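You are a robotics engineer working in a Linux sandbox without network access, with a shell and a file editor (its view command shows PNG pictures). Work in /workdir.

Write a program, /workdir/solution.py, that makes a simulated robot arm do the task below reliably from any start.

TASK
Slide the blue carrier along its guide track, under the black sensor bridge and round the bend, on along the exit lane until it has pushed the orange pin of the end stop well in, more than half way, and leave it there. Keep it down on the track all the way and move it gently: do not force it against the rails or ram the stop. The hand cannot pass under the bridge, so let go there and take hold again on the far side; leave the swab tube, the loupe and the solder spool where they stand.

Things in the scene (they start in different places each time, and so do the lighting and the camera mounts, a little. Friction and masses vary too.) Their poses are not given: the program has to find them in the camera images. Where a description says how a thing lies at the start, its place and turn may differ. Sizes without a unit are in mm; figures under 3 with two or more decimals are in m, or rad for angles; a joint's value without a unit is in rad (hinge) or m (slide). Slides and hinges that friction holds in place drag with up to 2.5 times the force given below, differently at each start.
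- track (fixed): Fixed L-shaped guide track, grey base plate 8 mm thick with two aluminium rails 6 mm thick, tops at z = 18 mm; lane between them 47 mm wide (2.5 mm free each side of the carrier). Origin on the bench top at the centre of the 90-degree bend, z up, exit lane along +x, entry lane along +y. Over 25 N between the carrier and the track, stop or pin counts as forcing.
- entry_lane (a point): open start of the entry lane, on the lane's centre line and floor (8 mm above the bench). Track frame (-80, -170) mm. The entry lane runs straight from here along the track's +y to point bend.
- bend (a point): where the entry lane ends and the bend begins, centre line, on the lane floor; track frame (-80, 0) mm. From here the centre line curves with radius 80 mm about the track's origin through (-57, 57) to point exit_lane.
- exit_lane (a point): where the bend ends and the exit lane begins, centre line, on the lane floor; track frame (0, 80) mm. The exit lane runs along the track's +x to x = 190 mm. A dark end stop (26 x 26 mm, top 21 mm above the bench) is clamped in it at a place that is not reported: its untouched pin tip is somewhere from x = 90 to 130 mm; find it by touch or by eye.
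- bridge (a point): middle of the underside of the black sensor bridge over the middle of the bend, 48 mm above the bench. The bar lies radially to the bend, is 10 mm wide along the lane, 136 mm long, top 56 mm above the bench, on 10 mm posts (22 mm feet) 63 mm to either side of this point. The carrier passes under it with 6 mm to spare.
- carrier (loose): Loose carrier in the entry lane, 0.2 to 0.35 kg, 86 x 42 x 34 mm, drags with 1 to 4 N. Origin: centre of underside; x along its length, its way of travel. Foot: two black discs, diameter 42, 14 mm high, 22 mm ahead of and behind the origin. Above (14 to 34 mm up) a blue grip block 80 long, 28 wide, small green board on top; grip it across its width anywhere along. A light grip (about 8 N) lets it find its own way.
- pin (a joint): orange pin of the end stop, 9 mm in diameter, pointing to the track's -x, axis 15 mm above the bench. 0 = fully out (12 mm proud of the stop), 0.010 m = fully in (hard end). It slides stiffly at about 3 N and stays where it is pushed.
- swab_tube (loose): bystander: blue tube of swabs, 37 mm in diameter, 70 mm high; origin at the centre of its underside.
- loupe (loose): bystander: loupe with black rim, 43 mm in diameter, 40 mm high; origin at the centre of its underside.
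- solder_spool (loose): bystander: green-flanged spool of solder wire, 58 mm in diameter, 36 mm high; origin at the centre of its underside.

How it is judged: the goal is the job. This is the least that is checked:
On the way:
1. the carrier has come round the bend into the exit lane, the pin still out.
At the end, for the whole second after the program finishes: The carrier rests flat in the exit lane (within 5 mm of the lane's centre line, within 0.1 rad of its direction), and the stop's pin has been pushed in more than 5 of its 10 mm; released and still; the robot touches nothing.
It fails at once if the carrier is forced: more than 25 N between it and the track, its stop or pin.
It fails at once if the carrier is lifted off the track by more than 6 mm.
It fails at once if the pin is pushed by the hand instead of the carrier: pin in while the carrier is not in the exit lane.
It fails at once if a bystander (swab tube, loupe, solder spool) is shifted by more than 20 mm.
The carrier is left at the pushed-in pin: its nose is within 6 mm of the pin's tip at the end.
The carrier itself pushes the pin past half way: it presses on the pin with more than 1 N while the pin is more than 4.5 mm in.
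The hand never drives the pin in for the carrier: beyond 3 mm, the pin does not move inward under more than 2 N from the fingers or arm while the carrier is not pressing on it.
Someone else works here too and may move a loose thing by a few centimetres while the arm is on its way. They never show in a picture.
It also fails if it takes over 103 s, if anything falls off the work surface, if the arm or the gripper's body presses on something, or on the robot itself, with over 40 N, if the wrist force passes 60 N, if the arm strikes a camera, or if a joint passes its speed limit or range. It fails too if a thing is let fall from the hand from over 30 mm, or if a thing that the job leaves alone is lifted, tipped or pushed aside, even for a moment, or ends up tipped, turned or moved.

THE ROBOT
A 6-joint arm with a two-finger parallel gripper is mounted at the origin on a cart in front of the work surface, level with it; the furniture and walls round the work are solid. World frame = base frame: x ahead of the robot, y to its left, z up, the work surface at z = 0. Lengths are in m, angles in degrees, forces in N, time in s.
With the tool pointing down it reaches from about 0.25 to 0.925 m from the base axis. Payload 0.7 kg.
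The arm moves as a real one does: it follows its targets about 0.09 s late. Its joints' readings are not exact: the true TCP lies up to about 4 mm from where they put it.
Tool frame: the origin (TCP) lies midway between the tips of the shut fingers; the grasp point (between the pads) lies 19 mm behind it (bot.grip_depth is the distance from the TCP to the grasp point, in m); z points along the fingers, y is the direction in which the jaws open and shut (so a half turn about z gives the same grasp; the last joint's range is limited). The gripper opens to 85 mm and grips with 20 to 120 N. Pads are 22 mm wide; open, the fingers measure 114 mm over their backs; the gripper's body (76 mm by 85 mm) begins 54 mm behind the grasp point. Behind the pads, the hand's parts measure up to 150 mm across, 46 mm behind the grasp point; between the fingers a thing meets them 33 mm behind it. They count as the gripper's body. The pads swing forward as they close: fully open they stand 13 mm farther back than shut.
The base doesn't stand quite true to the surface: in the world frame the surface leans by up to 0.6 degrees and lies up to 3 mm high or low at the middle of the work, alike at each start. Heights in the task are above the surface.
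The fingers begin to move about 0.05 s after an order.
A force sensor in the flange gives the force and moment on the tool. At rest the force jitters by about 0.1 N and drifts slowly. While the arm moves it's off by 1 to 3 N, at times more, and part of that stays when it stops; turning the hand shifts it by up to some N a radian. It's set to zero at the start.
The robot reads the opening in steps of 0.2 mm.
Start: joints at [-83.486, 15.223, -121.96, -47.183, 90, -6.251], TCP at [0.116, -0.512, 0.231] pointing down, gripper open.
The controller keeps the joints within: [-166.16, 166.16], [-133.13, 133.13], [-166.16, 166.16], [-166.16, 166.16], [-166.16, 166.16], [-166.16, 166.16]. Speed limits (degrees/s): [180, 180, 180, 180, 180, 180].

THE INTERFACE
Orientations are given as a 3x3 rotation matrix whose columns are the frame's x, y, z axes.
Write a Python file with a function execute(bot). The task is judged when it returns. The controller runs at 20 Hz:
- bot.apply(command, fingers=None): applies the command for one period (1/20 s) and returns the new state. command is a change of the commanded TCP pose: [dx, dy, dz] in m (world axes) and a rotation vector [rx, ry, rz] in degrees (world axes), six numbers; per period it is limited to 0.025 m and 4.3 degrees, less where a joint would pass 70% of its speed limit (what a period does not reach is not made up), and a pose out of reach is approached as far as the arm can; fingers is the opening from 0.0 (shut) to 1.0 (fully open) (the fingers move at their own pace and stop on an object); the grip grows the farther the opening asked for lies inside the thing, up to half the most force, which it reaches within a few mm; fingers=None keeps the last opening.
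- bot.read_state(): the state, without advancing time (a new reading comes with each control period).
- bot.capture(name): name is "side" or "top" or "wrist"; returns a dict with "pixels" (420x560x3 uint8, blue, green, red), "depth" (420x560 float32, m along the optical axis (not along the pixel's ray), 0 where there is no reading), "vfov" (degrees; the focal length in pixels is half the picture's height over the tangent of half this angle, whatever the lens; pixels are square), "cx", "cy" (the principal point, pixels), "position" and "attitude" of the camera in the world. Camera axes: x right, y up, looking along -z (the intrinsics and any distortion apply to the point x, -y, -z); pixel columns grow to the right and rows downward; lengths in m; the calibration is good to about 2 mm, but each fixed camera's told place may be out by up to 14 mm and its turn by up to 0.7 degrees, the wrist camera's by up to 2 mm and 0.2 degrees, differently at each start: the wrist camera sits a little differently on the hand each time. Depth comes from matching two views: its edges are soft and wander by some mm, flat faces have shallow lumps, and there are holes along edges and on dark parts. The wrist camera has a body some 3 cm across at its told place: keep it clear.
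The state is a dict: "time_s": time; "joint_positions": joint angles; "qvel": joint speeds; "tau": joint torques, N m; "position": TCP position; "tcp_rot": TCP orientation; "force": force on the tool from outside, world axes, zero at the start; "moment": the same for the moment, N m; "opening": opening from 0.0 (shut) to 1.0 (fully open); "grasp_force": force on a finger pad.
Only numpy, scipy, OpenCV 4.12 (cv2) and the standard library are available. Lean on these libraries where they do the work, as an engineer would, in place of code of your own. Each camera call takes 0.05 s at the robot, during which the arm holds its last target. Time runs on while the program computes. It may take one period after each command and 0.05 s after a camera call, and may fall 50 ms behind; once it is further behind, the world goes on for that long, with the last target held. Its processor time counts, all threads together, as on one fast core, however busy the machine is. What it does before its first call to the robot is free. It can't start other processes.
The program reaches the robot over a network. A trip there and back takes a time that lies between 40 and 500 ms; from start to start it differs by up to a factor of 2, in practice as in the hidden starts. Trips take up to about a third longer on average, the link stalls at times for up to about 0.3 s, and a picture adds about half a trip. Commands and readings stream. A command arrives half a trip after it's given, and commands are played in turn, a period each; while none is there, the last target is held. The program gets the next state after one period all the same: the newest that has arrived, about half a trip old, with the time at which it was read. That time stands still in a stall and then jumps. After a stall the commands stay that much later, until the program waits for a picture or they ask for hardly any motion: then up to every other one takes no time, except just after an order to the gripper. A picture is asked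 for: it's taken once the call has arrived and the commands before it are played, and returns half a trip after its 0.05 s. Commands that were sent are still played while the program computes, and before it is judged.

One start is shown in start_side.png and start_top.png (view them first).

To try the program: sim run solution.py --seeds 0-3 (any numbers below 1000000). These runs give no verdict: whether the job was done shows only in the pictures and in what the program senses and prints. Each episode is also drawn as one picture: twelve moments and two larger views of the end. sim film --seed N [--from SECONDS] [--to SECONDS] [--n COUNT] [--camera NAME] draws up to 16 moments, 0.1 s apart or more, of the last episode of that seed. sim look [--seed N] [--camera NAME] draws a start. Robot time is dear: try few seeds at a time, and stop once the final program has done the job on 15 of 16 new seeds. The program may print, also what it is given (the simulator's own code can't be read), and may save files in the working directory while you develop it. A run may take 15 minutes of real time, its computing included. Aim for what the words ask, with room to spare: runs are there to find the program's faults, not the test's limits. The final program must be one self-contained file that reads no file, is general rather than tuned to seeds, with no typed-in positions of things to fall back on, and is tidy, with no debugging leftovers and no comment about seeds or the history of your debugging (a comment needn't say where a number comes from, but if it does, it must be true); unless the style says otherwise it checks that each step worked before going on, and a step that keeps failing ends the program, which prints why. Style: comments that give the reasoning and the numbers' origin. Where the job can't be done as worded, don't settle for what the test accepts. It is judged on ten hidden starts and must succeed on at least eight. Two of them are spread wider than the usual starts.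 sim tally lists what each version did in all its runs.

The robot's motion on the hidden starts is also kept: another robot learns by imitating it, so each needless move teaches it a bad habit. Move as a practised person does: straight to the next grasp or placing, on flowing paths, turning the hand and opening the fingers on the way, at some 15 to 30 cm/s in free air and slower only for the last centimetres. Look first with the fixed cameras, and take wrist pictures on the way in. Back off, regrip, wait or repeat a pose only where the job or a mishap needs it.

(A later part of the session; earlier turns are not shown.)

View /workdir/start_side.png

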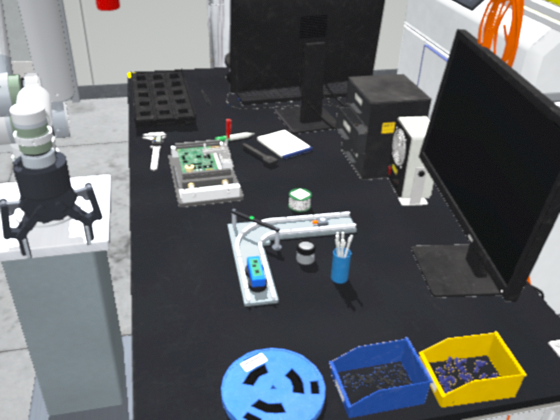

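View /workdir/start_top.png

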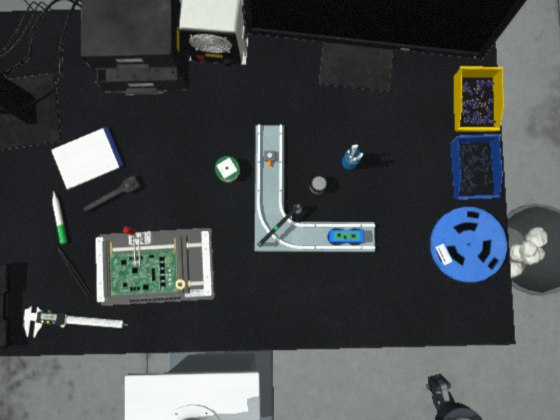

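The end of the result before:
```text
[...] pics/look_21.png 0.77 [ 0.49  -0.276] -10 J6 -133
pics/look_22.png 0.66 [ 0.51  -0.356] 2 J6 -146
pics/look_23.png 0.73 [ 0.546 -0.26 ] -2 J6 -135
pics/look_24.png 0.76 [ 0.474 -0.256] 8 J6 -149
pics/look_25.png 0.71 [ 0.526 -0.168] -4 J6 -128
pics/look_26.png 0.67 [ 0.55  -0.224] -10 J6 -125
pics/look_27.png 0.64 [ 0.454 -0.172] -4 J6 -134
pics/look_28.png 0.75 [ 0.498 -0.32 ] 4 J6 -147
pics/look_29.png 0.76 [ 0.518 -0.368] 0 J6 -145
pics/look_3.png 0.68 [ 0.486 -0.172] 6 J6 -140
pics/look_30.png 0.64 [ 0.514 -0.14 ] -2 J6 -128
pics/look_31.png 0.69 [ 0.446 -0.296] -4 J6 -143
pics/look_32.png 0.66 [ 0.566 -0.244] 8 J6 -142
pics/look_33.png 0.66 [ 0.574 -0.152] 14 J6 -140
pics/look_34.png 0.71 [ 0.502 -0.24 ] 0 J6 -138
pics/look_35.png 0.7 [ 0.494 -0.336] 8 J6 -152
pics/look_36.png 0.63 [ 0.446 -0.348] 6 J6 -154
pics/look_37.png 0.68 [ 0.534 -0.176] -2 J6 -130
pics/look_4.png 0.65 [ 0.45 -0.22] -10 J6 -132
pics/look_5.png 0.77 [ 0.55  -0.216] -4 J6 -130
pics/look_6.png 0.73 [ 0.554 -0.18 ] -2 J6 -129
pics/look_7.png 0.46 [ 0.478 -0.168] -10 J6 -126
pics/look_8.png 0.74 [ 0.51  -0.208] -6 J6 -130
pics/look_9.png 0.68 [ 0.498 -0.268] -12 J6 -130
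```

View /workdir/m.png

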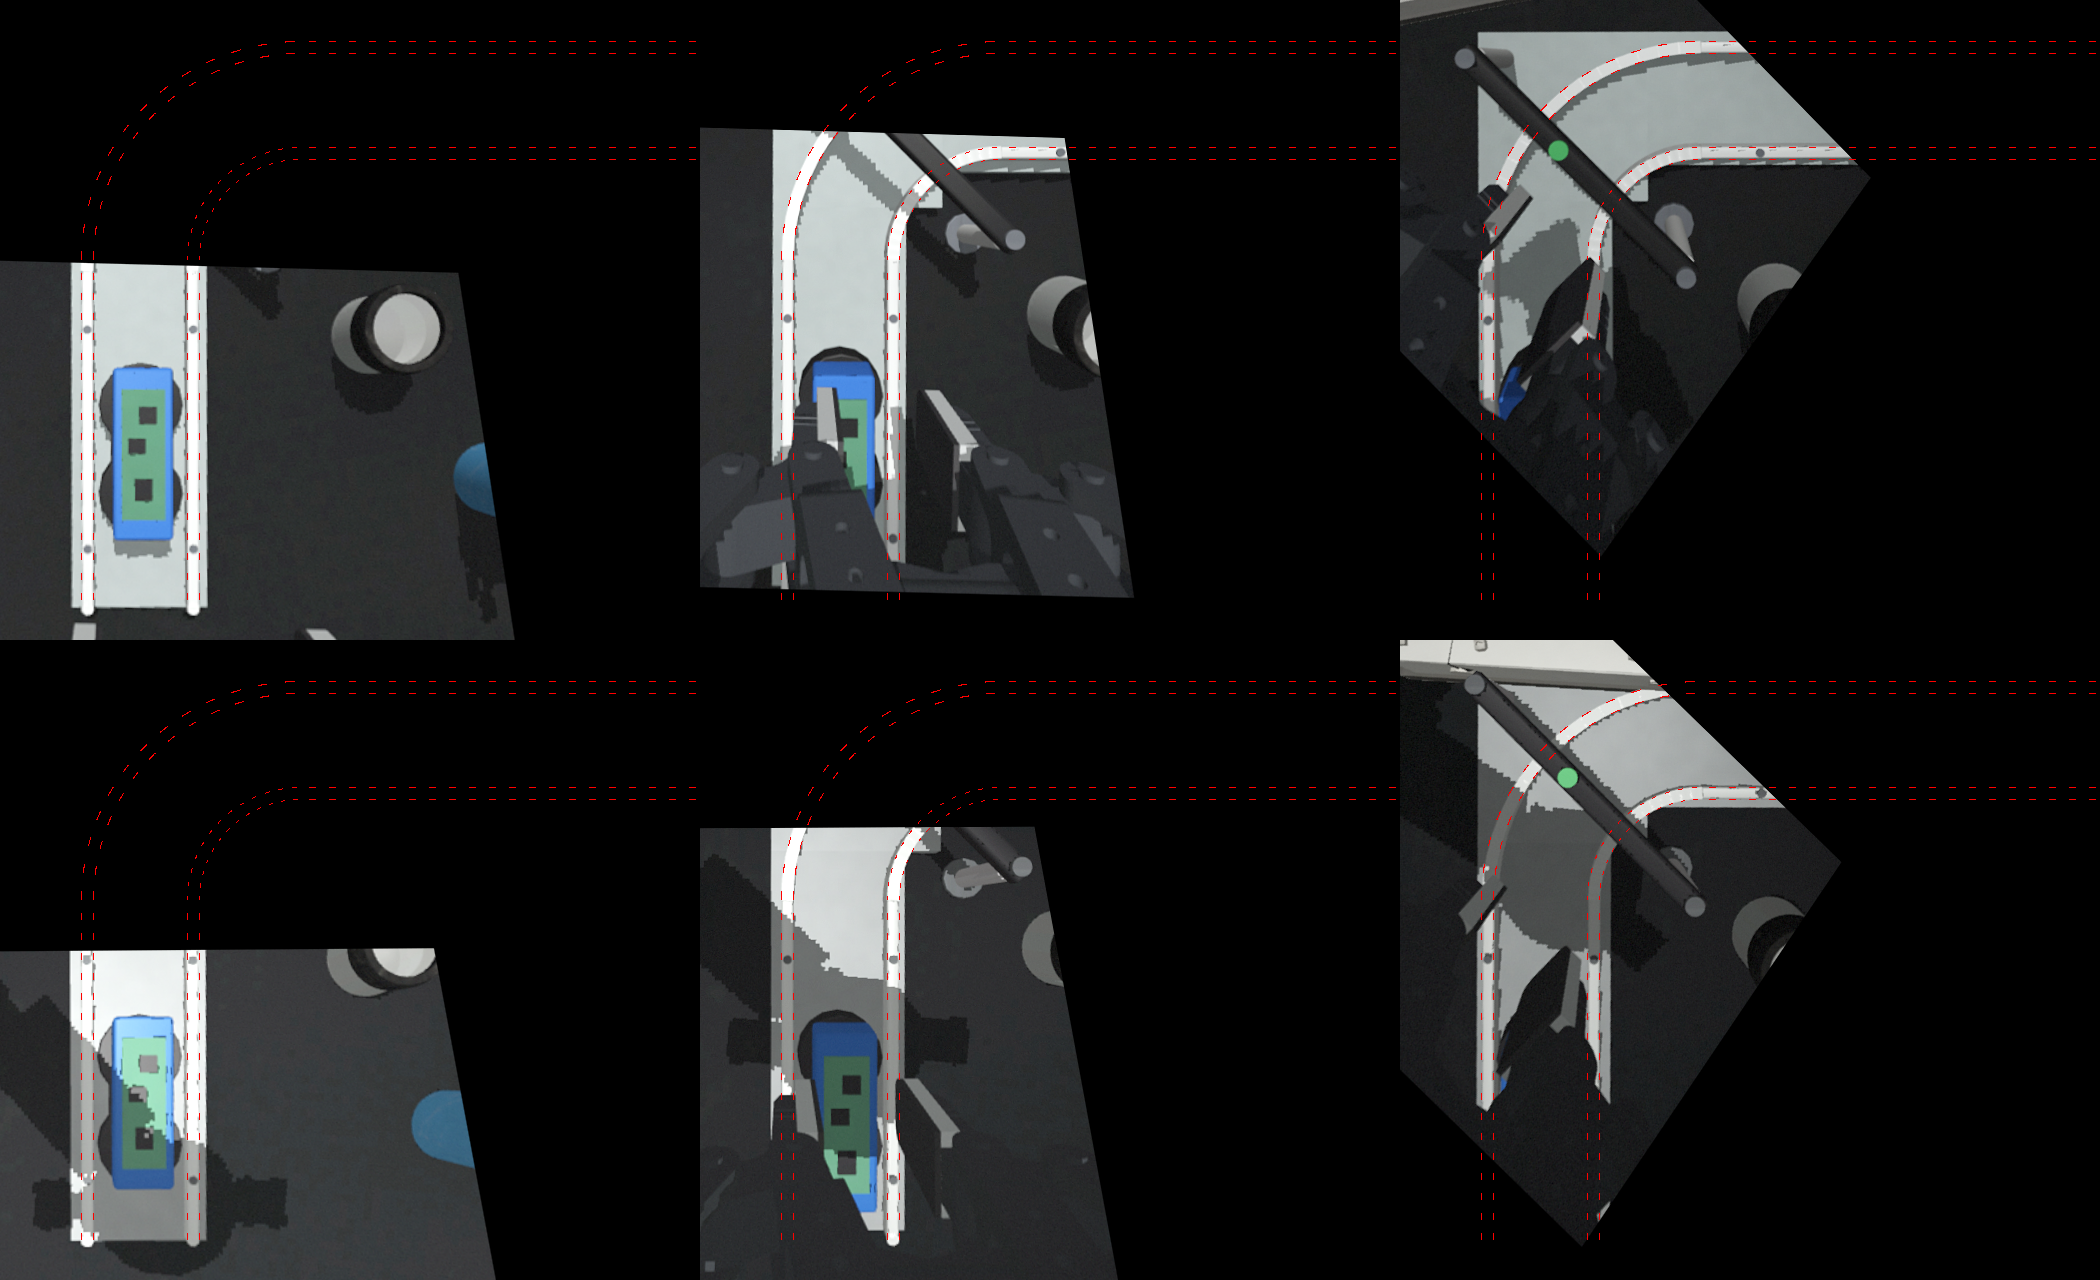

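```bash
cd /workdir; cat > solution.py <<'E'
"""Slide the carrier along its track, under the bridge, and push the end stop's pin in.

The top camera finds the track roughly; the wrist camera, which shares the arm's own
position error, measures track, carrier and pin to about a millimetre. The hand pushes the
carrier by its tail until its middle is under the bridge, hops over the bridge, and draws
it on by its head. A picture halts the arm, so most are taken where it halts anyway.

Units are m, rad, N and s. A hand pose is (x, y, z, heading of the tool's x axis), with
the tool pointing down. A "station" is a distance along the lane's centre line, counted
from the start of the bend.
"""
import cv2
import numpy as np
from scipy.optimize import brentq, least_squares

# Geometry from the task's description.
RADIUS = 0.080
BEND_LENGTH = RADIUS * np.pi / 2
ENTRY_LENGTH, EXIT_LENGTH = 0.170, 0.190
FLOOR_Z, RAIL_Z, BRIDGE_TOP_Z = 0.008, 0.018, 0.056
RAIL_INNER, RAIL_OUTER = 0.0235, 0.0295      # from the centre line
BLOCK_HALF = np.array([0.040, 0.014])
BLOCK_BOTTOM_Z, BLOCK_TOP_Z = 0.022, 0.042   # above the bench
DISC_OFFSET, NOSE = 0.022, 0.043             # from the carrier's middle
PIN_Z, PIN_RADIUS = 0.015, 0.0045
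PIN_NEAREST, PIN_FARTHEST = 0.090, 0.130
FULL_OPENING = 0.085
PERIOD = 0.05

# The base plate's outline, measured in wrist pictures.
PLATE_HALF = 0.0355
PLATE_START = -0.175

# Holding the block 30 mm from its middle keeps nearly all of a 22 mm pad on it, and leaves
# 30 - 11 - 5 = 14 mm between pads and bridge when the carrier is centred under it.
GRIP_OFFSET = 0.030
GRIP_Z = BLOCK_BOTTOM_Z + 0.004    # fingertips clear of the foot discs
CLEAR_Z = BRIDGE_TOP_Z + 0.022     # clears the bridge with the path's corners rounded
SURVEY_Z = 0.185                   # from here the wrist camera sees the whole entry lane
OPEN = 0.044                       # 8 mm spare a side; the fingers stay over the base plate
PIN_TARGET = 0.008                 # 3 mm past half way, 2 mm short of the hard end
PIN_ENOUGH = 0.0065                # half way plus a margin for the measurement

FREE_SPEED, HOP_SPEED, LANDING_SPEED = 0.25, 0.16, 0.06
SLIDE_SPEED, BEND_SPEED, PUSH_SPEED = 0.08, 0.05, 0.015
TURN_SPEED = np.radians(80)        # the controller drops whatever exceeds 86 degrees/s
# Drag (4 N) and a stiff pin (7.5 N) plus sensor error (3 N) are normal; 25 N is forcing.
FORCE_LIMIT = 16.0
TRIES = 4


class StepFailed(Exception):
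    """A step did not work; the message says why."""


# ---------------------------------------------------------------- plane geometry

def rot(angle):
    c, s = np.cos(angle), np.sin(angle)
    return np.array([[c, -s], [s, c]])


def wrap(angle):
    return (angle + np.pi) % (2 * np.pi) - np.pi


def lane_point(station):
    """The centre line's point at a station, in the track frame."""
    if station < 0:
        return np.array([-RADIUS, station])
    if station > BEND_LENGTH:
        return np.array([station - BEND_LENGTH, RADIUS])
    return RADIUS * np.array([-np.cos(station / RADIUS), np.sin(station / RADIUS)])


def lane_coordinates(points):
    """Station, and offset to the left of the centre line, of track-frame points."""
    x, y = points[..., 0], points[..., 1]
    lanes = [(y <= 0) & (x <= -y), x >= 0]
    station = np.select(lanes, [y, BEND_LENGTH + x], RADIUS * np.arctan2(y, -x))
    return station, np.select(lanes, [-x, y], np.hypot(x, y)) - RADIUS


class Track:
    """The track's pose in the world and the plane of the bench under it."""

    def __init__(self, origin, yaw):
        self.origin, self.yaw = origin, yaw
        self.plane = np.zeros(3)    # bench z = plane . (x, y, 1)

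    def to_world(self, points):
        return points @ rot(self.yaw).T + self.origin

    def to_track(self, points):
        return (points[..., :2] - self.origin) @ rot(self.yaw)

    def lane(self, points):
        return lane_coordinates(self.to_track(points))

    def bench_z(self, points):
        return points[..., :2] @ self.plane[:2] + self.plane[2]

    def carrier_pose(self, station):
        """World (x, y, heading) of a carrier with both discs on the centre line.

        In the bend it lies on a chord, so its middle runs 3 mm inside the line.
        """
        rear, front = (self.to_world(lane_point(station + d)) for d in (-DISC_OFFSET, DISC_OFFSET))
        dx, dy = front - rear
        return np.array([*(rear + front) / 2, np.arctan2(dy, dx)])


# ---------------------------------------------------------------- vision

class View:
    """One picture with its camera geometry."""

    def __init__(self, shot):
        self.pixels, self.depth = shot["pixels"], shot["depth"]
        self.position, self.attitude = np.array(shot["position"]), np.array(shot["attitude"])
        self.centre = np.array([shot["cx"], shot["cy"]])
        self.focal = self.depth.shape[0] / 2 / np.tan(np.radians(shot["vfov"]) / 2)

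    def rays(self, uv):
        """World directions of pixels, scaled to unit depth."""
        xy = (uv - self.centre) * [1, -1] / self.focal
        return xy @ self.attitude[:, :2].T - self.attitude[:, 2]

    def at_height(self, uv, z):
        """World (x, y) where the pixels' rays reach the height z."""
        rays = self.rays(uv)
        return self.position[:2] + rays[..., :2] * (z - self.position[2]) / rays[..., 2:]

    def project(self, points):
        local = (points - self.position) @ self.attitude
        return self.centre + self.focal * local[..., :2] * [1, -1] / -local[..., 2:]

    def cloud(self, stride):
        """World points of every stride-th pixel that has a depth reading."""
        depth = self.depth[::stride, ::stride]
        v, u = np.nonzero(depth)
        return self.position + self.rays(np.c_[u, v] * stride) * depth[v, u, None]

    def colour_mask(self, hues, least_saturation):
        hsv = cv2.cvtColor(self.pixels, cv2.COLOR_BGR2HSV)
        mask = cv2.inRange(hsv, (hues[0], least_saturation, 50), (hues[1], 255, 255))
        return cv2.morphologyEx(mask, cv2.MORPH_OPEN, np.ones((3, 3), np.uint8))


def find_track(view):
    """Find the track in the top picture, as a pale L with dark bench all round it."""
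    cell, half = 0.005, 46    # two of the camera's pixels; the template reaches 230 mm
    x, y = np.meshgrid(np.arange(0.05, 1.05, cell), np.arange(-0.8, 0.45, cell))
    # The camera's told height is off by up to 14 mm, so take the bench's from its depth.
    heights = view.cloud(8)[:, 2]
    z = np.median(heights[np.abs(heights) < 0.04]) + FLOOR_Z
    uv = view.project(np.dstack([x, y, np.full_like(x, z)])).astype(np.float32)
    # The weakest colour channel is high only on white and grey things.
    grey = cv2.remap(view.pixels, uv, None, cv2.INTER_LINEAR).min(axis=2).astype(np.float32)
    pale = np.clip((grey - np.median(grey[grey > 0])) / 80, 0, 1)
    steps = np.arange(-half, half + 1) * cell
    grid = np.dstack(np.meshgrid(steps, steps))

    def match(yaw):
        station, offset = lane_coordinates(grid @ rot(yaw))
        outside = np.maximum.reduce([np.abs(offset) - PLATE_HALF, PLATE_START - station,
                                     station - BEND_LENGTH - EXIT_LENGTH])
        plate, border = outside <= 0, (outside > 0) & (outside < 0.02)
        template = (plate / plate.sum() - border / border.sum()).astype(np.float32)
        _, score, _, (col, row) = cv2.minMaxLoc(cv2.matchTemplate(pale, template, cv2.TM_CCORR))
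        return score, yaw, x[0, col + half], y[row + half, 0]

    rough = max(map(match, np.radians(np.arange(-180, 180, 8))))[1]
    score, yaw, *origin = max(map(match, rough + np.radians(np.arange(-5, 6))))
    if score < 0.45:    # a bare white L on black would score 1
        raise StepFailed("the track is not to be seen in the top picture")
    return Track(np.array(origin), yaw)


def track_relief(points, blur):
    """Height of plate and rails at track-frame points, with edges as soft as the depth's."""
    station, offset = lane_coordinates(points)
    offset = np.abs(offset)

    def edge(inside):
        return 0.5 + 0.5 * np.tanh(inside / blur)

    rail = edge(RAIL_OUTER - offset) - edge(RAIL_INNER - offset)
    section = FLOOR_Z * edge(PLATE_HALF - offset) + (RAIL_Z - FLOOR_Z) * rail
    return section * edge(station - PLATE_START)


def refine_track(view, track, search=False):
    """Fit the bench's plane and the track's pose to a wrist picture's depth.

    Depth is used because shadows and glare hide the pale rails on the pale plate.
    """
    points = view.cloud(4)
    for band in (0.006, 0.003, 0.002):    # all lower than the plate, which stays out
        bench = points[np.abs(points[:, 2] - track.bench_z(points)) < band]
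        if len(bench) < 200:
            raise StepFailed("the bench is not to be seen in the wrist picture")
        track.plane = np.linalg.lstsq(np.c_[bench[:, :2], np.ones(len(bench))], bench[:, 2])[0]
    height = points[:, 2] - track.bench_z(points)
    low = (height > -0.004) & (height < RAIL_Z + 0.002)
    points, height = points[low, :2], height[low]

    if search:
        # The top camera may be 14 mm + 0.7 degrees at 1.4 m = 31 mm out, which is enough
        # for a local fit to take one rail for the other.
        steps = np.arange(-0.035, 0.036, 0.005)
        shifts = np.dstack(np.meshgrid(steps, steps)).reshape(-1, 1, 2)
        misfit = track_relief(track.to_track(points[::9] - shifts), 0.003) - height[::9]
        track.origin = track.origin + shifts[np.abs(misfit).sum(axis=1).argmin(), 0]

    for blur in (0.004, 0.002, 0.001) if search else (0.002, 0.001):
        station, offset = track.lane(points)
        # The plate is square at the bend, so only the rails count there.
        reach = np.where((station > 0) & (station < BEND_LENGTH), PLATE_HALF - 0.002, 0.045)
        near = (np.abs(offset) < reach) & (station < BEND_LENGTH + EXIT_LENGTH - 0.01)
        if np.count_nonzero(near & (height > FLOOR_Z / 2)) < 200:
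            raise StepFailed("the track is not to be seen in the wrist picture")
        pivot = points[near].mean(axis=0)

        def moved(change):
            origin = pivot + change[:2] + rot(change[2]) @ (track.origin - pivot)
            return Track(origin, track.yaw + change[2])

        def residuals(change):
            # The last terms hold still what the view leaves open, e.g. along a straight lane.
            relief = track_relief(moved(change).to_track(points[near]), blur)
            return np.r_[relief - height[near], change * [5, 5, 0.5]]

        fit = least_squares(residuals, np.zeros(3), loss="soft_l1", f_scale=0.002,
                            x_scale=[0.002, 0.002, 0.02], ftol=1e-4, max_nfev=12)
        better = moved(fit.x)
        track.origin, track.yaw = better.origin, better.yaw
    if np.median(np.abs(fit.fun)) > 0.002:
        raise StepFailed("the wrist picture does not match the track's shape")


def find_carrier(view, track, guess=None):
    """World (x, y, heading) of the carrier, from the outline of its blue block.

    Without a guess, the block is looked for anywhere in the lane.
    """
    bench = track.bench_z(view.position)
    contours, _ = cv2.findContours(view.colour_mask((98, 120), 70), cv2.RETR_EXTERNAL,
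                                   cv2.CHAIN_APPROX_NONE)
    uv = np.vstack([np.zeros((0, 2), int)] + [c[:, 0] for c in contours if len(c) > 60])
    station, offset = track.lane(view.at_height(uv, bench + BLOCK_TOP_Z))
    in_lane = (np.abs(offset) < RAIL_OUTER) & (station > -ENTRY_LENGTH - NOSE)  # the tube is blue too
    if in_lane.sum() < 60:
        raise StepFailed("the carrier is not to be seen in the lane")
    uv, station = uv[in_lane], station[in_lane]
    if guess is None:
        # Measure from the end nearer the picture's middle; the other may be cut off or hidden.
        head, tail = station.argmax(), station.argmin()
        middle = view.depth.shape[0] / 3    # of the rows that the fingers leave free
        if abs(uv[head, 1] - middle) < abs(uv[tail, 1] - middle):
            guess = track.carrier_pose(station[head] - BLOCK_HALF[0])
        else:
            guess = track.carrier_pose(station[tail] + BLOCK_HALF[0])
    # A ray through the outline grazes the block at some height between its bottom and top.
    levels = np.array([view.at_height(uv, bench + z)
                       for z in np.linspace(BLOCK_BOTTOM_Z, BLOCK_TOP_Z, 4)])

    def residuals(change):
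        pose = guess + change
        outside = (np.abs((levels - pose[:2]) @ rot(pose[2])) - BLOCK_HALF).max(axis=2).min(axis=0)
        # Fingers, bridge and the green board cut into the blue, so outline points well
        # inside the block tell nothing; blue outside the block always counts.
        return np.r_[np.where(outside > 0, outside, 0.0007 * np.tanh(outside / 0.0007)),
                     change * [0.3, 0.3, 0.05]]

    fit = least_squares(residuals, np.zeros(3), x_scale=[0.002, 0.002, 0.03], ftol=1e-4, max_nfev=25)
    if np.percentile(fit.fun, 95) > 0.002:
        raise StepFailed("the blue thing in the lane does not match the carrier's shape")
    return guess + fit.x


def find_pin_tip(view, track):
    """Station of the orange pin's tip."""
    v, u = np.nonzero(view.colour_mask((5, 24), 110))
    uv, axis_z = np.c_[u, v], track.bench_z(view.position) + PIN_Z
    tips = []
    # The outline ends at the tip's upper rim seen from beyond it, and at its lower rim seen
    # from before it; the wrong rim always gives the smaller station.
    for z in (axis_z + PIN_RADIUS, axis_z - PIN_RADIUS):
        station, offset = track.lane(view.at_height(uv, z))
        x = station - BEND_LENGTH
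        on_pin = (np.abs(offset) < 2 * PIN_RADIUS) & (x > PIN_NEAREST - 0.01) & (x < PIN_FARTHEST + 0.02)
        if on_pin.sum() < 20:
            raise StepFailed("the pin is not to be seen in the exit lane")
        tips.append(np.sort(station[on_pin])[:8].mean())
    return max(tips)


# ---------------------------------------------------------------- motion

class Arm:
    """Keeps the commanded hand pose and plays smooth paths."""

    def __init__(self, bot):
        self.bot = bot
        self.state = bot.read_state()
        x_axis = np.array(self.state["tcp_rot"])[:, 0]
        self.pose = np.array([*self.state["position"], np.arctan2(x_axis[1], x_axis[0])])

    def command(self, pose, opening=None):
        change = pose - self.pose
        fingers = None if opening is None else opening / FULL_OPENING
        self.state = self.bot.apply([*change[:3], 0.0, 0.0, np.degrees(change[3])], fingers)
        self.pose = pose

    def hold(self, periods, opening=None):
        for _ in range(periods):
            self.command(self.pose, opening)

    def look(self, camera="wrist"):
        """Take a picture; all commands have been played by then, so the state is current."""
        view = View(self.bot.capture(camera))
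        self.state = self.bot.read_state()
        return view

    def path(self, legs, blend=0.4):
        """One pose per period along legs of (pose, speed).

        Averaging over `blend` seconds eases the start and stop and rounds the corners.
        """
        poses = np.array([self.pose] + [pose for pose, _ in legs])
        steps = np.diff(poses, axis=0)
        spans = np.maximum(np.linalg.norm(steps[:, :3], axis=1) / [speed for _, speed in legs],
                           np.abs(steps[:, 3]) / TURN_SPEED)
        times = np.r_[0, np.cumsum(spans)] / PERIOD
        window = np.hanning(round(blend / PERIOD) + 2)[1:-1]
        ticks = np.arange(2 - len(window), np.ceil(times[-1]) + len(window))
        return np.column_stack([np.convolve(np.interp(ticks, times, axis), window / window.sum(), "valid")
                                for axis in poses.T])

    def move(self, legs, opening=None, blend=0.4):
        for pose in self.path(legs, blend):
            self.command(pose, opening)


def raised(pose, height):
    """A gripping pose, lifted so that the fingertips are this high above the bench."""
    return pose + [0, 0, height - GRIP_Z, 0]


# ---------------------------------------------------------------- the job

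class Job:
    def __init__(self, bot):
        self.arm = Arm(bot)
        self.track = find_track(self.arm.look("top"))
        self.station = None       # of the carrier's middle
        self.grip = np.array([-GRIP_OFFSET, 0.0])    # the hand's place in the carrier's frame
        self.turn = 0.0           # the hand's heading less the carrier's
        self.rest_force = None    # the wrist sensor's reading with the hand free

    def run(self):
        self.survey()
        self.take_hold([(raised(self.hand_pose(self.station), BLOCK_TOP_Z + 0.012), FREE_SPEED)])
        self.slide_to_bridge()
        self.cross_bridge()
        self.push_pin()
        self.let_go()
        self.arm.move([(raised(self.arm.pose, CLEAR_Z), HOP_SPEED)])

    def hand_pose(self, station):
        """Where the hand is when it holds the carrier, centred in the lane, at a station."""
        carrier = self.track.carrier_pose(station)
        place = carrier[:2] + rot(carrier[2]) @ self.grip
        return np.array([*place, self.track.bench_z(place) + GRIP_Z, carrier[2] + self.turn])

    def observe(self, holding=False, search=False):
        """Update track and carrier from a wrist picture, and the grip too if holding."""
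        view = self.arm.look()
        refine_track(view, self.track, search)
        guess = self.track.carrier_pose(self.station) if holding else None
        carrier = find_carrier(view, self.track, guess)
        self.station = float(self.track.lane(carrier)[0])
        if holding:
            # Lane and grip are measured by the same camera, so its mounting error cancels.
            self.grip = (self.arm.state["position"][:2] - carrier[:2]) @ rot(carrier[2])
        return view

    def survey(self):
        """Fly in over the entry lane, turning the hand on the way, and look at it."""
        pose = self.hand_pose(-ENTRY_LENGTH / 2)
        # With the camera leading, the last joint stands at the first joint's angle (some 7
        # degrees less than the hand's bearing) minus the heading. If that is near its 166
        # degree limit, the first grip is made with the camera trailing.
        if np.degrees(np.arctan2(pose[1], pose[0]) - pose[3]) - 7 < -160:
            self.turn = -np.pi
            pose = self.hand_pose(-0.04)
        self.arm.move([(raised(pose, SURVEY_Z), FREE_SPEED)], OPEN, blend=0.6)
        self.observe(search=True)

    def take_hold(self, approach):
        """Come down astride the carrier, check that it is still there, and grip it lightly."""
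        aim = self.station
        self.arm.move(approach + [(self.hand_pose(aim), LANDING_SPEED)])
        for _ in range(TRIES):
            self.observe()
            if abs(self.station - aim) < 0.004:
                break
            print("The carrier has been moved; following it.")
            aim = self.station
            self.arm.move([(self.hand_pose(aim), SLIDE_SPEED)])
        else:
            raise StepFailed("the carrier keeps moving away from the hand")
        self.rest_force = np.array(self.arm.state["force"])
        opening = 2 * BLOCK_HALF[1] - 0.0004
        for width in opening + np.array([0.008, 0.004, 0.002, 0.001, 0.0005]):
            self.arm.hold(1, width)
        for _ in range(2 * TRIES):
            self.arm.hold(3, opening)
            self.observe(holding=True)
            squeeze = self.arm.state["grasp_force"]
            if 7 <= squeeze <= 20:
                return
            opening += np.clip((squeeze - 11) / 20000, -0.0005, 0.0005)
        raise StepFailed("the fingers get no light grip on the carrier")

    def let_go(self):
        self.arm.hold(4, OPEN)

    def slide(self, goal, slow_from=np.inf):
        """Lead the held carrier along the lane; False if it met too much resistance."""
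        stations = np.linspace(self.station, goal, 2 + int(abs(goal - self.station) / 0.004))[1:]
        curving = (stations > -DISC_OFFSET) & (stations < BEND_LENGTH + DISC_OFFSET)
        speeds = np.select([stations > slow_from, curving], [PUSH_SPEED, BEND_SPEED], SLIDE_SPEED)
        for pose in self.arm.path([(self.hand_pose(s), v) for s, v in zip(stations, speeds)]):
            self.arm.command(pose)
            if np.linalg.norm(self.arm.state["force"] - self.rest_force) > FORCE_LIMIT:
                raise StepFailed("force")
        self.station = goal
        return True

    def slide_to_bridge(self):
        self.slide(BEND_LENGTH / 2)

    def cross_bridge(self):
        self.let_go()
        self.observe()
        self.grip[0] = GRIP_OFFSET
        far_side = self.hand_pose(self.station)
        self.take_hold([(raised(self.arm.pose, CLEAR_Z), HOP_SPEED), (raised(far_side, CLEAR_Z), HOP_SPEED),
                        (raised(far_side, BLOCK_TOP_Z + 0.005), HOP_SPEED)])

    def push_pin(self):
        self.slide(BEND_LENGTH + PIN_NEAREST - 0.010 - NOSE)
        untouched = find_pin_tip(self.observe(holding=True), self.track)
        for _ in range(TRIES):
            self.slide(untouched + PIN_TARGET - NOSE, slow_from=untouched - 0.003 - NOSE)
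            self.arm.hold(3)
            travel = find_pin_tip(self.observe(holding=True), self.track) - untouched
            print(f"The pin is {travel * 1000:.1f} mm in.", (self.station + NOSE - untouched) * 1000, untouched - BEND_LENGTH)
            if travel > PIN_ENOUGH:
                return
        raise StepFailed("the pin does not go in")


def execute(bot):
    try:
        Job(bot).run()
    except StepFailed as failure:
        print(f"Stopped: {failure}.")
E
cat > harness.py <<'E'

import pickle as _pk, time as _tm
_execute=execute
_obs=Job.observe
def _o(self,*a,**k):
    t=_tm.process_time();v=_obs(self,*a,**k);s=self.arm.state
    print('t%.2f'%s['time_s'],k,'o',(self.track.origin*1e3).round(1),'yaw %.2f st %.1f'%(np.degrees(self.track.yaw),self.station*1e3),'grip',(self.grip*1e3).round(1),'bz %.1f'%(self.track.bench_z(self.arm.pose)*1e3),'err',((s['position']-self.arm.pose[:3])*1e3).round(1),'op %.1f gf %.1f cpu %.2f'%(s['opening']*85,s['grasp_force'],_tm.process_time()-t))
    return v
Job.observe=_o
class _B:
    def __init__(s,b):s.b=b;s.log=[];s.pics=[]
    def read_state(s):return s.b.read_state()
    def apply(s,c,fingers=None):
        r=s.b.apply(c,fingers);s.log.append((c,fingers,r,len(s.pics)));return r
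    def capture(s,n):
        r=s.b.capture(n);s.pics.append((r,s.b.read_state()));return r
def execute(bot):
    b=_B(bot);s0=bot.read_state()
    try:_execute(b)
    finally:
        fn='data/r_%d.pkl'%(b.pics[0][0]['position'][0]*1e6);print(fn);_pk.dump((s0,b.log,b.pics),open(fn,'wb'))
E
cat > t2.py <<'E'
from solution import *;import pickle,glob,time
for f in sorted(glob.glob('data/p1*')):
    D=pickle.load(open(f,'rb'));t=time.process_time();T=find_track(View(D['top']));print(T.origin,np.degrees(T.yaw),time.process_time()-t)
    for k in range(7):
        t=time.process_time();v=View(D['w'][k][0]);refine_track(v,T,k==0)
        c=find_carrier(v,T) if k<4 else np.zeros(3)
        print(k,(T.origin*1e3).round(1),np.degrees(T.yaw).round(2),(c*[1e3,1e3,57.3]).round(1),find_pin_tip(v,T) if k==6 else'',round(time.process_time()-t,3))
E
python3 t2.py
```

```text
[ 0.545 -0.19 ] -10.000000000000002 0.07071629600000007
0 [ 532.5 -194.6] -8.45 [ 440.  -272.    81.5]  0.097
1 [ 532.4 -196. ] -8.51 [ 439.9 -271.9   81.4]  0.03
2 [ 532.  -195.8] -8.34 [ 439.6 -272.4   81.4]  0.042
3 [ 532.2 -195.5] -8.35 [ 440.4 -265.4   81.4]  0.044
4 [ 530.3 -195. ] -8.32 [0. 0. 0.]  0.03
5 [ 530.4 -195.4] -8.5 [0. 0. 0.]  0.032
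6 [ 530.1 -193.7] -8.5 [0. 0. 0.] 0.22731081391252164 0.036
[ 0.49  -0.165] 5.0 0.0416579549999998
0 [ 487.  -150.6] 5.69 [ 416.6 -258.3   95.5]  0.063
1 [ 487.2 -151. ] 5.6 [ 416.5 -258.2   95.7]  0.021
2 [ 487.1 -151.3] 5.71 [ 416.6 -258.4   95.9]  0.031
3 [ 487.3 -151.7] 5.74 [ 416.4 -257.6   95.3]  0.023
4 [ 486.5 -151.9] 5.68 [0. 0. 0.]  0.018
5 [ 486.6 -152.3] 5.51 [0. 0. 0.]  0.017
6 [ 485.4 -152.3] 5.7 [0. 0. 0.] 0.2468353634453133 0.021
```

```bash
cd /workdir; python3 - <<'E'
s=open('solution.py').read()
a=s.index("    uv, station = uv[in_lane], station[in_lane]");b=s.index("    def residuals(change):\n        pose = guess")
s=s[:a]+'''    uv = uv[in_lane]
    # A ray through the outline grazes the block at some height between its bottom and top.
    levels = np.array([view.at_height(uv, bench + z)
                       for z in np.linspace(BLOCK_BOTTOM_Z, BLOCK_TOP_Z, 4)])
    if guess is None:
        # Start from the end nearer the picture's middle; the other may be cut off or hidden.
        stations = track.lane(levels)[0]
        head, tail = stations.min(axis=0).argmax(), stations.max(axis=0).argmin()
        middle = view.depth.shape[0] / 3    # of the rows that the fingers leave free
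        if abs(uv[head, 1] - middle) < abs(uv[tail, 1] - middle):
            guess = track.carrier_pose(stations[:, head].min() - BLOCK_HALF[0])
        else:
            guess = track.carrier_pose(stations[:, tail].max() + BLOCK_HALF[0])

'''+s[b:]
open('solution.py','w').write(s)
E
python3 t2.py; cat solution.py harness.py > dev.py; sim run dev.py --seeds 2
```

```text
[ 0.545 -0.19 ] -10.000000000000002 0.07171681899999993
0 [ 532.5 -194.6] -8.45 [ 440.  -272.    81.5]  0.089
1 [ 532.4 -196. ] -8.51 [ 439.9 -271.9   81.4]  0.031
2 [ 532.  -195.8] -8.34 [ 439.6 -272.4   81.4]  0.034
3 [ 532.2 -195.5] -8.35 [ 439.4 -272.2   81.3]  0.037
4 [ 530.3 -195. ] -8.32 [0. 0. 0.]  0.037
5 [ 530.4 -195.4] -8.5 [0. 0. 0.]  0.029
6 [ 530.1 -193.7] -8.5 [0. 0. 0.] 0.22731081391252164 0.034
[ 0.49  -0.165] 5.0 0.07064812900000006
0 [ 487.  -150.6] 5.69 [ 416.6 -258.3   95.5]  0.097
1 [ 487.2 -151. ] 5.6 [ 416.5 -258.2   95.7]  0.03
2 [ 487.1 -151.3] 5.71 [ 416.6 -258.4   95.9]  0.047
3 [ 487.3 -151.7] 5.74 [ 416.6 -259.5   95.3]  0.034
4 [ 486.5 -151.9] 5.68 [0. 0. 0.]  0.028
5 [ 486.6 -152.3] 5.51 [0. 0. 0.]  0.03
6 [ 485.4 -152.3] 5.7 [0. 0. 0.] 0.2468353634453133 0.031
seed 2: ran (8.68 s, 0.06 s of it while the program computed)
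  peaks (forces smoothed over 0.04 s; joint_speed as a share of its limit): {'wrist_N': 18.66, 'joint_speed': 0.31}
  printed:
    t2.99 {'search': True} o [ 532.6 -194.9] yaw -8.49 st -89.7 grip [-30.   0.] bz -0.9 err [-0.6 -0.8  1.2] op 43.9 gf 0.0 cpu 0.11
    t4.58 {} o [ 532.1 -196.7] yaw -8.51 st -88.4 grip [-30.   0.] bz -0.6 err [ 0.3 -0.3  0.5] op 43.9 gf 0.0 cpu 0.05
    t5.21 {'holding': True} o [ 532.1 -197. ] yaw -8.53 st -88.1 grip [-29.9  -0.7] bz -0.6 err [ 0.  -0.3  0.5] op 27.7 gf 6.2 cpu 0.05
    t5.56 {'holding': True} o [ 532.1 -196.4] yaw -8.49 st -88.7 grip [-29.9  -0.7] bz -0.6 err [ 0.  -0.3  0.5] op 27.5 gf 11.3 cpu 0.06
    Stopped: force.
    data/r_375237.pkl
seed 2 drawn, picture: /workdir/pics/film_7_2.png
1 run
```

```bash
cd /workdir; cat > lg.py <<'E'
import pickle,sys,numpy as np
np.set_printoptions(precision=1,suppress=True,linewidth=170,floatmode='fixed',sign=' ')
s0,L,P=pickle.load(open(sys.argv[1],'rb'));p=s0['position'].copy();C=[]
for c,f,s,n in L:
    p=p+c[:3];C.append(p)
    if float(sys.argv[2])<s['time_s']<float(sys.argv[3]):
        R=s['tcp_rot'];A=np.array(C[-25:]);A=np.vstack([np.linspace(a,b,20) for a,b in zip(A,A[1:])]);e=s['position']-A;e=e[np.linalg.norm(e,axis=1).argmin()]
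        print('%.2f'%s['time_s'],n,p*1e3,s['position']*1e3,'e',e@R*1e3,'F',s['force']@R,'Mz%.2f'%s['moment'][2],'%.1f'%((f or 0)*85),'%.1f %.1f'%(s['opening']*85,s['grasp_force']))
E
python3 lg.py data/r_375237.pkl 3.4 9; cat > pp.py <<'E'
import pickle,sys,numpy as np,cv2
I=[p[0]['pixels'] for f in sys.argv[1:] for p in pickle.load(open(f,'rb'))[2][1:]]
I+=[I[0]*0]*(-len(I)%3);cv2.imwrite('m.png',np.vstack([np.hstack(I[i:i+3]) for i in range(0,len(I),3)]))
E
python3 pp.py data/r_375237.pkl
```

View /workdir/pics/film_7_2.png

```text
3.44 2 [ 441.8 -294.5  129.2] [ 449.1 -292.4  174.6] e [-1.5  4.0  0.2] F [ 1.7 -3.7 -2.4] Mz0.01 0.0 43.9 0.0
3.50 2 [ 440.8 -295.6  116.8] [ 448.9 -292.2  163.7] e [-0.2  4.4  0.4] F [ 1.6 -2.9 -1.2] Mz0.01 0.0 43.9 0.0
3.54 2 [ 439.8 -296.8  104.3] [ 448.4 -292.3  154.9] e [ 0.5  4.5  0.5] F [ 3.0 -1.0 -1.1] Mz0.02 0.0 43.9 0.0
3.60 2 [ 438.9 -297.9   92.0] [ 447.7 -293.2  141.3] e [ 0.9  4.8  0.3] F [ 1.3 -3.3 -1.4] Mz0.02 0.0 43.9 0.0
3.65 2 [ 437.9 -299.0   80.2] [ 446.7 -294.2  128.7] e [ 1.1  4.8  0.5] F [-0.0 -2.5  0.0] Mz0.02 0.0 43.9 0.0
3.70 2 [ 437.1 -299.9   69.5] [ 445.6 -295.2  115.9] e [ 1.2  4.7  0.2] F [ 0.3 -2.7 -1.0] Mz0.01 0.0 43.9 0.0
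3.75 2 [ 436.5 -300.7   60.5] [ 444.6 -296.3  103.2] e [ 1.3  4.6  0.5] F [ 1.6 -3.8 -1.5] Mz0.01 0.0 43.9 0.0
3.80 2 [ 436.1 -301.1   53.5] [ 443.5 -297.3   90.8] e [ 1.3  4.6  0.7] F [ 2.8 -2.9 -2.1] Mz0.02 0.0 43.9 0.0
3.85 2 [ 435.9 -301.4   48.4] [ 442.5 -298.3   79.0] e [ 1.5  4.4  0.7] F [ 1.3 -3.5 -2.4] Mz0.01 0.0 43.9 0.0
3.89 2 [ 435.8 -301.5   44.6] [ 441.7 -298.9   70.0] e [ 1.6  4.2  0.6] F [ 2.0 -3.2 -0.4] Mz0.01 0.0 43.9 0.0
3.94 2 [ 435.8 -301.5   41.5] [ 440.8 -299.4   60.8] e [ 1.8  4.0  0.6] F [ 2.6 -1.7  0.2] Mz0.01 0.0 43.9 0.0
4.00 2 [ 435.8 -301.5   38.5] [ 440.1 -299.7   52.6] e [ 2.0  3.8  0.4] F [ 2.6 -2.1  0.4] Mz0.00 0.0 43.9 0.0
4.05 2 [ 435.8 -301.5   35.5] [ 439.8 -300.0   47.6] e [ 2.0  3.7  0.2] F [ 0.7 -0.8  0.8] Mz0.01 0.0 43.9 0.0
4.10 2 [ 435.8 -301.5   32.5] [ 439.5 -300.2   44.1] e [ 1.8  3.5  0.0] F [ 0.8 -2.3  0.1] Mz0.02 0.0 43.9 0.0
4.15 2 [ 435.8 -301.5   29.9] [ 439.1 -300.5   41.2] e [ 1.5  3.1  0.1] F [ 1.1 -3.9 -0.2] Mz0.01 0.0 43.9 0.0
4.20 2 [ 435.8 -301.5   27.8] [ 438.6 -300.8   38.5] e [ 1.1  2.7  0.1] F [ 2.0 -3.8 -1.1] Mz0.02 0.0 43.9 0.0
4.24 2 [ 435.8 -301.5   26.3] [ 438.2 -301.1   36.2] e [ 0.8  2.3  0.0] F [ 1.3 -2.8 -0.5] Mz0.02 0.0 43.9 0.0
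4.30 2 [ 435.8 -301.5   25.5] [ 437.6 -301.4   32.9] e [ 0.4  1.8  0.1] F [ 1.5 -2.0 -0.2] Mz0.01 0.0 43.9 0.0
4.33 2 [ 435.8 -301.5   25.1] [ 437.3 -301.5   31.1] e [ 0.3  1.5  0.0] F [ 1.7 -1.4  0.1] Mz0.02 0.0 43.9 0.0
4.38 2 [ 435.8 -301.5   25.1] [ 436.8 -301.5   28.8] e [ 0.1  1.0  0.0] F [ 1.3 -2.7 -0.5] Mz0.02 0.0 43.9 0.0
4.65 3 [ 435.8 -301.5   25.1] [ 436.0 -301.9   25.6] e [-0.4  0.3 -0.0] F [ 1.7 -2.5 -0.8] Mz0.02 35.6 43.9 0.0
4.69 3 [ 435.8 -301.5   25.1] [ 436.0 -301.9   25.6] e [-0.4  0.2  0.0] F [ 1.7 -2.5 -1.2] Mz0.02 31.6 43.9 0.0
4.74 3 [ 435.8 -301.5   25.1] [ 435.9 -301.9   25.6] e [-0.4  0.2 -0.0] F [ 1.7 -2.7 -0.7] Mz0.03 29.6 43.9 0.0
4.80 3 [ 435.8 -301.5   25.1] [ 435.9 -301.9   25.6] e [-0.3  0.2 -0.0] F [ 1.8 -2.5 -0.8] Mz0.02 28.6 39.2 0.0
4.84 3 [ 435.8 -301.5   25.1] [ 435.9 -301.9   25.6] e [-0.3  0.1  0.0] F [ 2.1 -2.4 -0.7] Mz0.02 28.1 33.4 0.0
4.90 3 [ 435.8 -301.5   25.1] [ 435.8 -301.9   25.6] e [-0.3  0.1  0.0] F [ 1.9 -2.6 -0.6] Mz0.02 27.6 29.8 0.0
4.94 3 [ 435.8 -301.5   25.1] [ 435.8 -301.9   25.5] e [-0.3  0.1  0.0] F [ 1.7 -2.4 -1.0] Mz0.03 27.6 28.7 0.0
5.00 3 [ 435.8 -301.5   25.1] [ 435.8 -301.8   25.5] e [-0.3  0.1 -0.0] F [ 1.7 -3.3 -1.1] Mz0.04 27.6 28.2 0.4
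5.27 4 [ 435.8 -301.5   25.1] [ 435.8 -301.8   25.6] e [-0.3  0.1 -0.0] F [ 2.1 -3.3 -2.1] Mz0.06 27.4 27.7 6.2
5.31 4 [ 435.8 -301.5   25.1] [ 435.8 -301.8   25.6] e [-0.3  0.1 -0.0] F [ 2.5 -3.5 -2.4] Mz0.06 27.4 27.7 6.2
5.36 4 [ 435.8 -301.5   25.1] [ 435.8 -301.8   25.6] e [-0.3  0.1 -0.0] F [ 2.2 -3.4 -2.3] Mz0.06 27.4 27.7 6.2
5.62 5 [ 435.8 -301.4   25.1] [ 435.8 -301.9   25.6] e [-0.3  0.1  0.0] F [ 2.2 -3.2 -3.4] Mz0.05 0.0 27.5 11.3
5.67 5 [ 435.9 -301.0   25.1] [ 435.8 -301.9   25.6] e [-0.3  0.1  0.0] F [ 2.0 -3.3 -3.4] Mz0.05 0.0 27.5 11.3
5.71 5 [ 436.2 -299.9   25.2] [ 435.8 -301.9   25.6] e [-0.3  0.1  0.0] F [ 2.2 -3.2 -3.7] Mz0.05 0.0 27.5 11.3
5.77 5 [ 436.6 -297.9   25.3] [ 435.8 -301.9   25.6] e [-0.3  0.1  0.0] F [ 2.0 -3.4 -3.6] Mz0.05 0.0 27.5 11.3
5.83 5 [ 437.1 -295.1   25.3] [ 435.8 -301.9   25.6] e [-0.3  0.1  0.0] F [ 1.4 -2.1 -3.0] Mz0.05 0.0 27.5 11.2
5.86 5 [ 437.7 -291.6   25.4] [ 435.7 -301.8   25.6] e [-0.3  0.0  0.0] F [ 0.6 -1.8 -1.4] Mz0.01 0.0 27.5 11.2
5.92 5 [ 438.3 -287.8   25.5] [ 435.3 -301.3   25.6] e [ 0.1 -0.5  0.0] F [-1.1 -3.3 -3.4] Mz0.03 0.0 27.5 11.4
5.97 5 [ 438.9 -283.8   25.5] [ 435.3 -300.2   25.6] e [-0.0 -0.7 -0.4] F [-1.0 -3.7 -4.9] Mz0.04 0.0 27.5 11.6
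6.03 5 [ 439.5 -279.9   25.5] [ 436.0 -297.1   25.6] e [-0.0 -0.7 -0.3] F [-1.8 -3.0 -8.3] Mz0.03 0.0 27.5 12.0
6.08 5 [ 440.1 -275.9   25.5] [ 436.8 -293.6   25.6] e [ 0.1 -0.5 -0.2] F [ -2.6  -4.3 -11.0] Mz0.03 0.0 27.5 12.2
6.12 5 [ 440.7 -272.0   25.6] [ 437.5 -290.6   25.6] e [-0.1 -0.3 -0.2] F [ -3.2  -3.7 -11.8] Mz0.04 0.0 27.5 12.4
6.17 5 [ 441.3 -268.0   25.6] [ 438.4 -286.6   25.6] e [ 0.1 -0.1 -0.1] F [ -2.9  -3.0 -12.8] Mz0.05 0.0 27.5 12.5
6.22 5 [ 441.9 -264.1   25.6] [ 439.0 -283.5   25.6] e [-0.1  0.0 -0.1] F [ -3.7  -2.5 -12.5] Mz0.04 0.0 27.5 12.5
6.27 5 [ 442.4 -260.1   25.6] [ 439.6 -279.6   25.6] e [ 0.1  0.0 -0.1] F [ -5.3  -2.7 -12.0] Mz0.03 0.0 27.5 12.5
6.32 5 [ 443.0 -256.1   25.6] [ 440.2 -275.6   25.7] e [-0.1  0.1 -0.1] F [ -3.3  -2.8 -12.5] Mz0.03 0.0 27.5 12.5
6.38 5 [ 443.6 -252.2   25.6] [ 440.9 -271.0   25.7] e [-0.0  0.1 -0.1] F [ -2.5  -3.6 -12.1] Mz0.05 0.0 27.5 12.5
6.42 5 [ 444.2 -248.3   25.7] [ 441.5 -267.0   25.7] e [ 0.0  0.1 -0.1] F [ -3.7  -2.8 -12.2] Mz0.05 0.0 27.5 12.5
6.47 5 [ 444.8 -244.5   25.7] [ 442.0 -263.7   25.7] e [-0.0  0.1 -0.1] F [ -2.2  -3.2 -12.8] Mz0.04 0.0 27.5 12.5
6.52 5 [ 445.3 -241.0   25.7] [ 442.6 -260.0   25.7] e [ 0.1  0.2 -0.1] F [ -4.2  -3.1 -12.5] Mz0.03 0.0 27.5 12.5
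6.58 5 [ 445.8 -237.9   25.7] [ 443.3 -255.7   25.7] e [ 0.1  0.2 -0.1] F [ -3.5  -2.4 -11.2] Mz0.04 0.0 27.5 12.5
6.62 5 [ 446.2 -235.0   25.7] [ 443.8 -252.5   25.7] e [-0.1  0.2 -0.1] F [ -4.4  -3.4 -11.7] Mz0.04 0.0 27.5 12.5
6.67 5 [ 446.5 -232.4   25.7] [ 444.4 -248.2   25.8] e [-0.1  0.2 -0.1] F [ -3.6  -3.2 -11.7] Mz0.04 0.0 27.5 12.5
6.72 5 [ 446.9 -229.9   25.7] [ 444.9 -245.3   25.8] e [-0.1  0.2 -0.1] F [ -2.2  -1.9 -11.1] Mz0.04 0.0 27.5 12.6
6.78 5 [ 447.2 -227.4   25.7] [ 445.5 -241.5   25.8] e [-0.1  0.2 -0.1] F [ -2.8  -2.6 -12.4] Mz0.03 0.0 27.5 12.6
6.83 5 [ 447.5 -224.9   25.8] [ 445.9 -238.6   25.8] e [-0.1  0.3 -0.1] F [ -3.1  -2.3 -13.7] Mz0.05 0.0 27.5 12.6
6.87 5 [ 447.8 -222.4   25.8] [ 446.2 -236.4   25.8] e [-0.0  0.3 -0.1] F [ -2.9  -2.8 -13.8] Mz0.05 0.0 27.5 12.6
6.92 5 [ 448.1 -219.9   25.8] [ 446.6 -233.9   25.8] e [ 0.0  0.2 -0.1] F [ -3.8  -3.2 -13.7] Mz0.05 0.0 27.5 12.6
6.97 5 [ 448.4 -217.4   25.8] [ 446.9 -231.4   25.8] e [ 0.1  0.2 -0.1] F [ -3.8  -2.9 -13.1] Mz0.05 0.0 27.5 12.6
7.02 5 [ 448.6 -215.0   25.8] [ 447.2 -229.0   25.8] e [ 0.0  0.2 -0.1] F [ -3.9  -2.7 -13.2] Mz0.04 0.0 27.5 12.6
7.06 5 [ 448.9 -212.5   25.8] [ 447.5 -226.9   25.8] e [-0.0  0.2 -0.1] F [ -3.6  -3.0 -12.8] Mz0.04 0.0 27.5 12.6
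7.12 5 [ 449.1 -210.0   25.8] [ 447.8 -223.6   25.9] e [ 0.0  0.2 -0.1] F [ -3.1  -2.2 -13.6] Mz0.06 0.0 27.5 12.6
7.17 5 [ 449.3 -207.5   25.8] [ 448.1 -221.1   25.9] e [ 0.0  0.1 -0.1] F [ -3.3  -3.5 -13.8] Mz0.08 0.0 27.5 12.7
7.22 5 [ 449.5 -205.0   25.8] [ 448.2 -219.2   25.9] e [-0.0 -0.0 -0.1] F [ -4.0  -4.4 -14.4] Mz0.12 0.0 27.5 12.8
7.27 5 [ 449.7 -202.5   25.8] [ 448.3 -216.7   25.9] e [-0.1 -0.2 -0.1] F [ -5.3  -5.0 -16.3] Mz0.15 0.0 27.5 12.9
```

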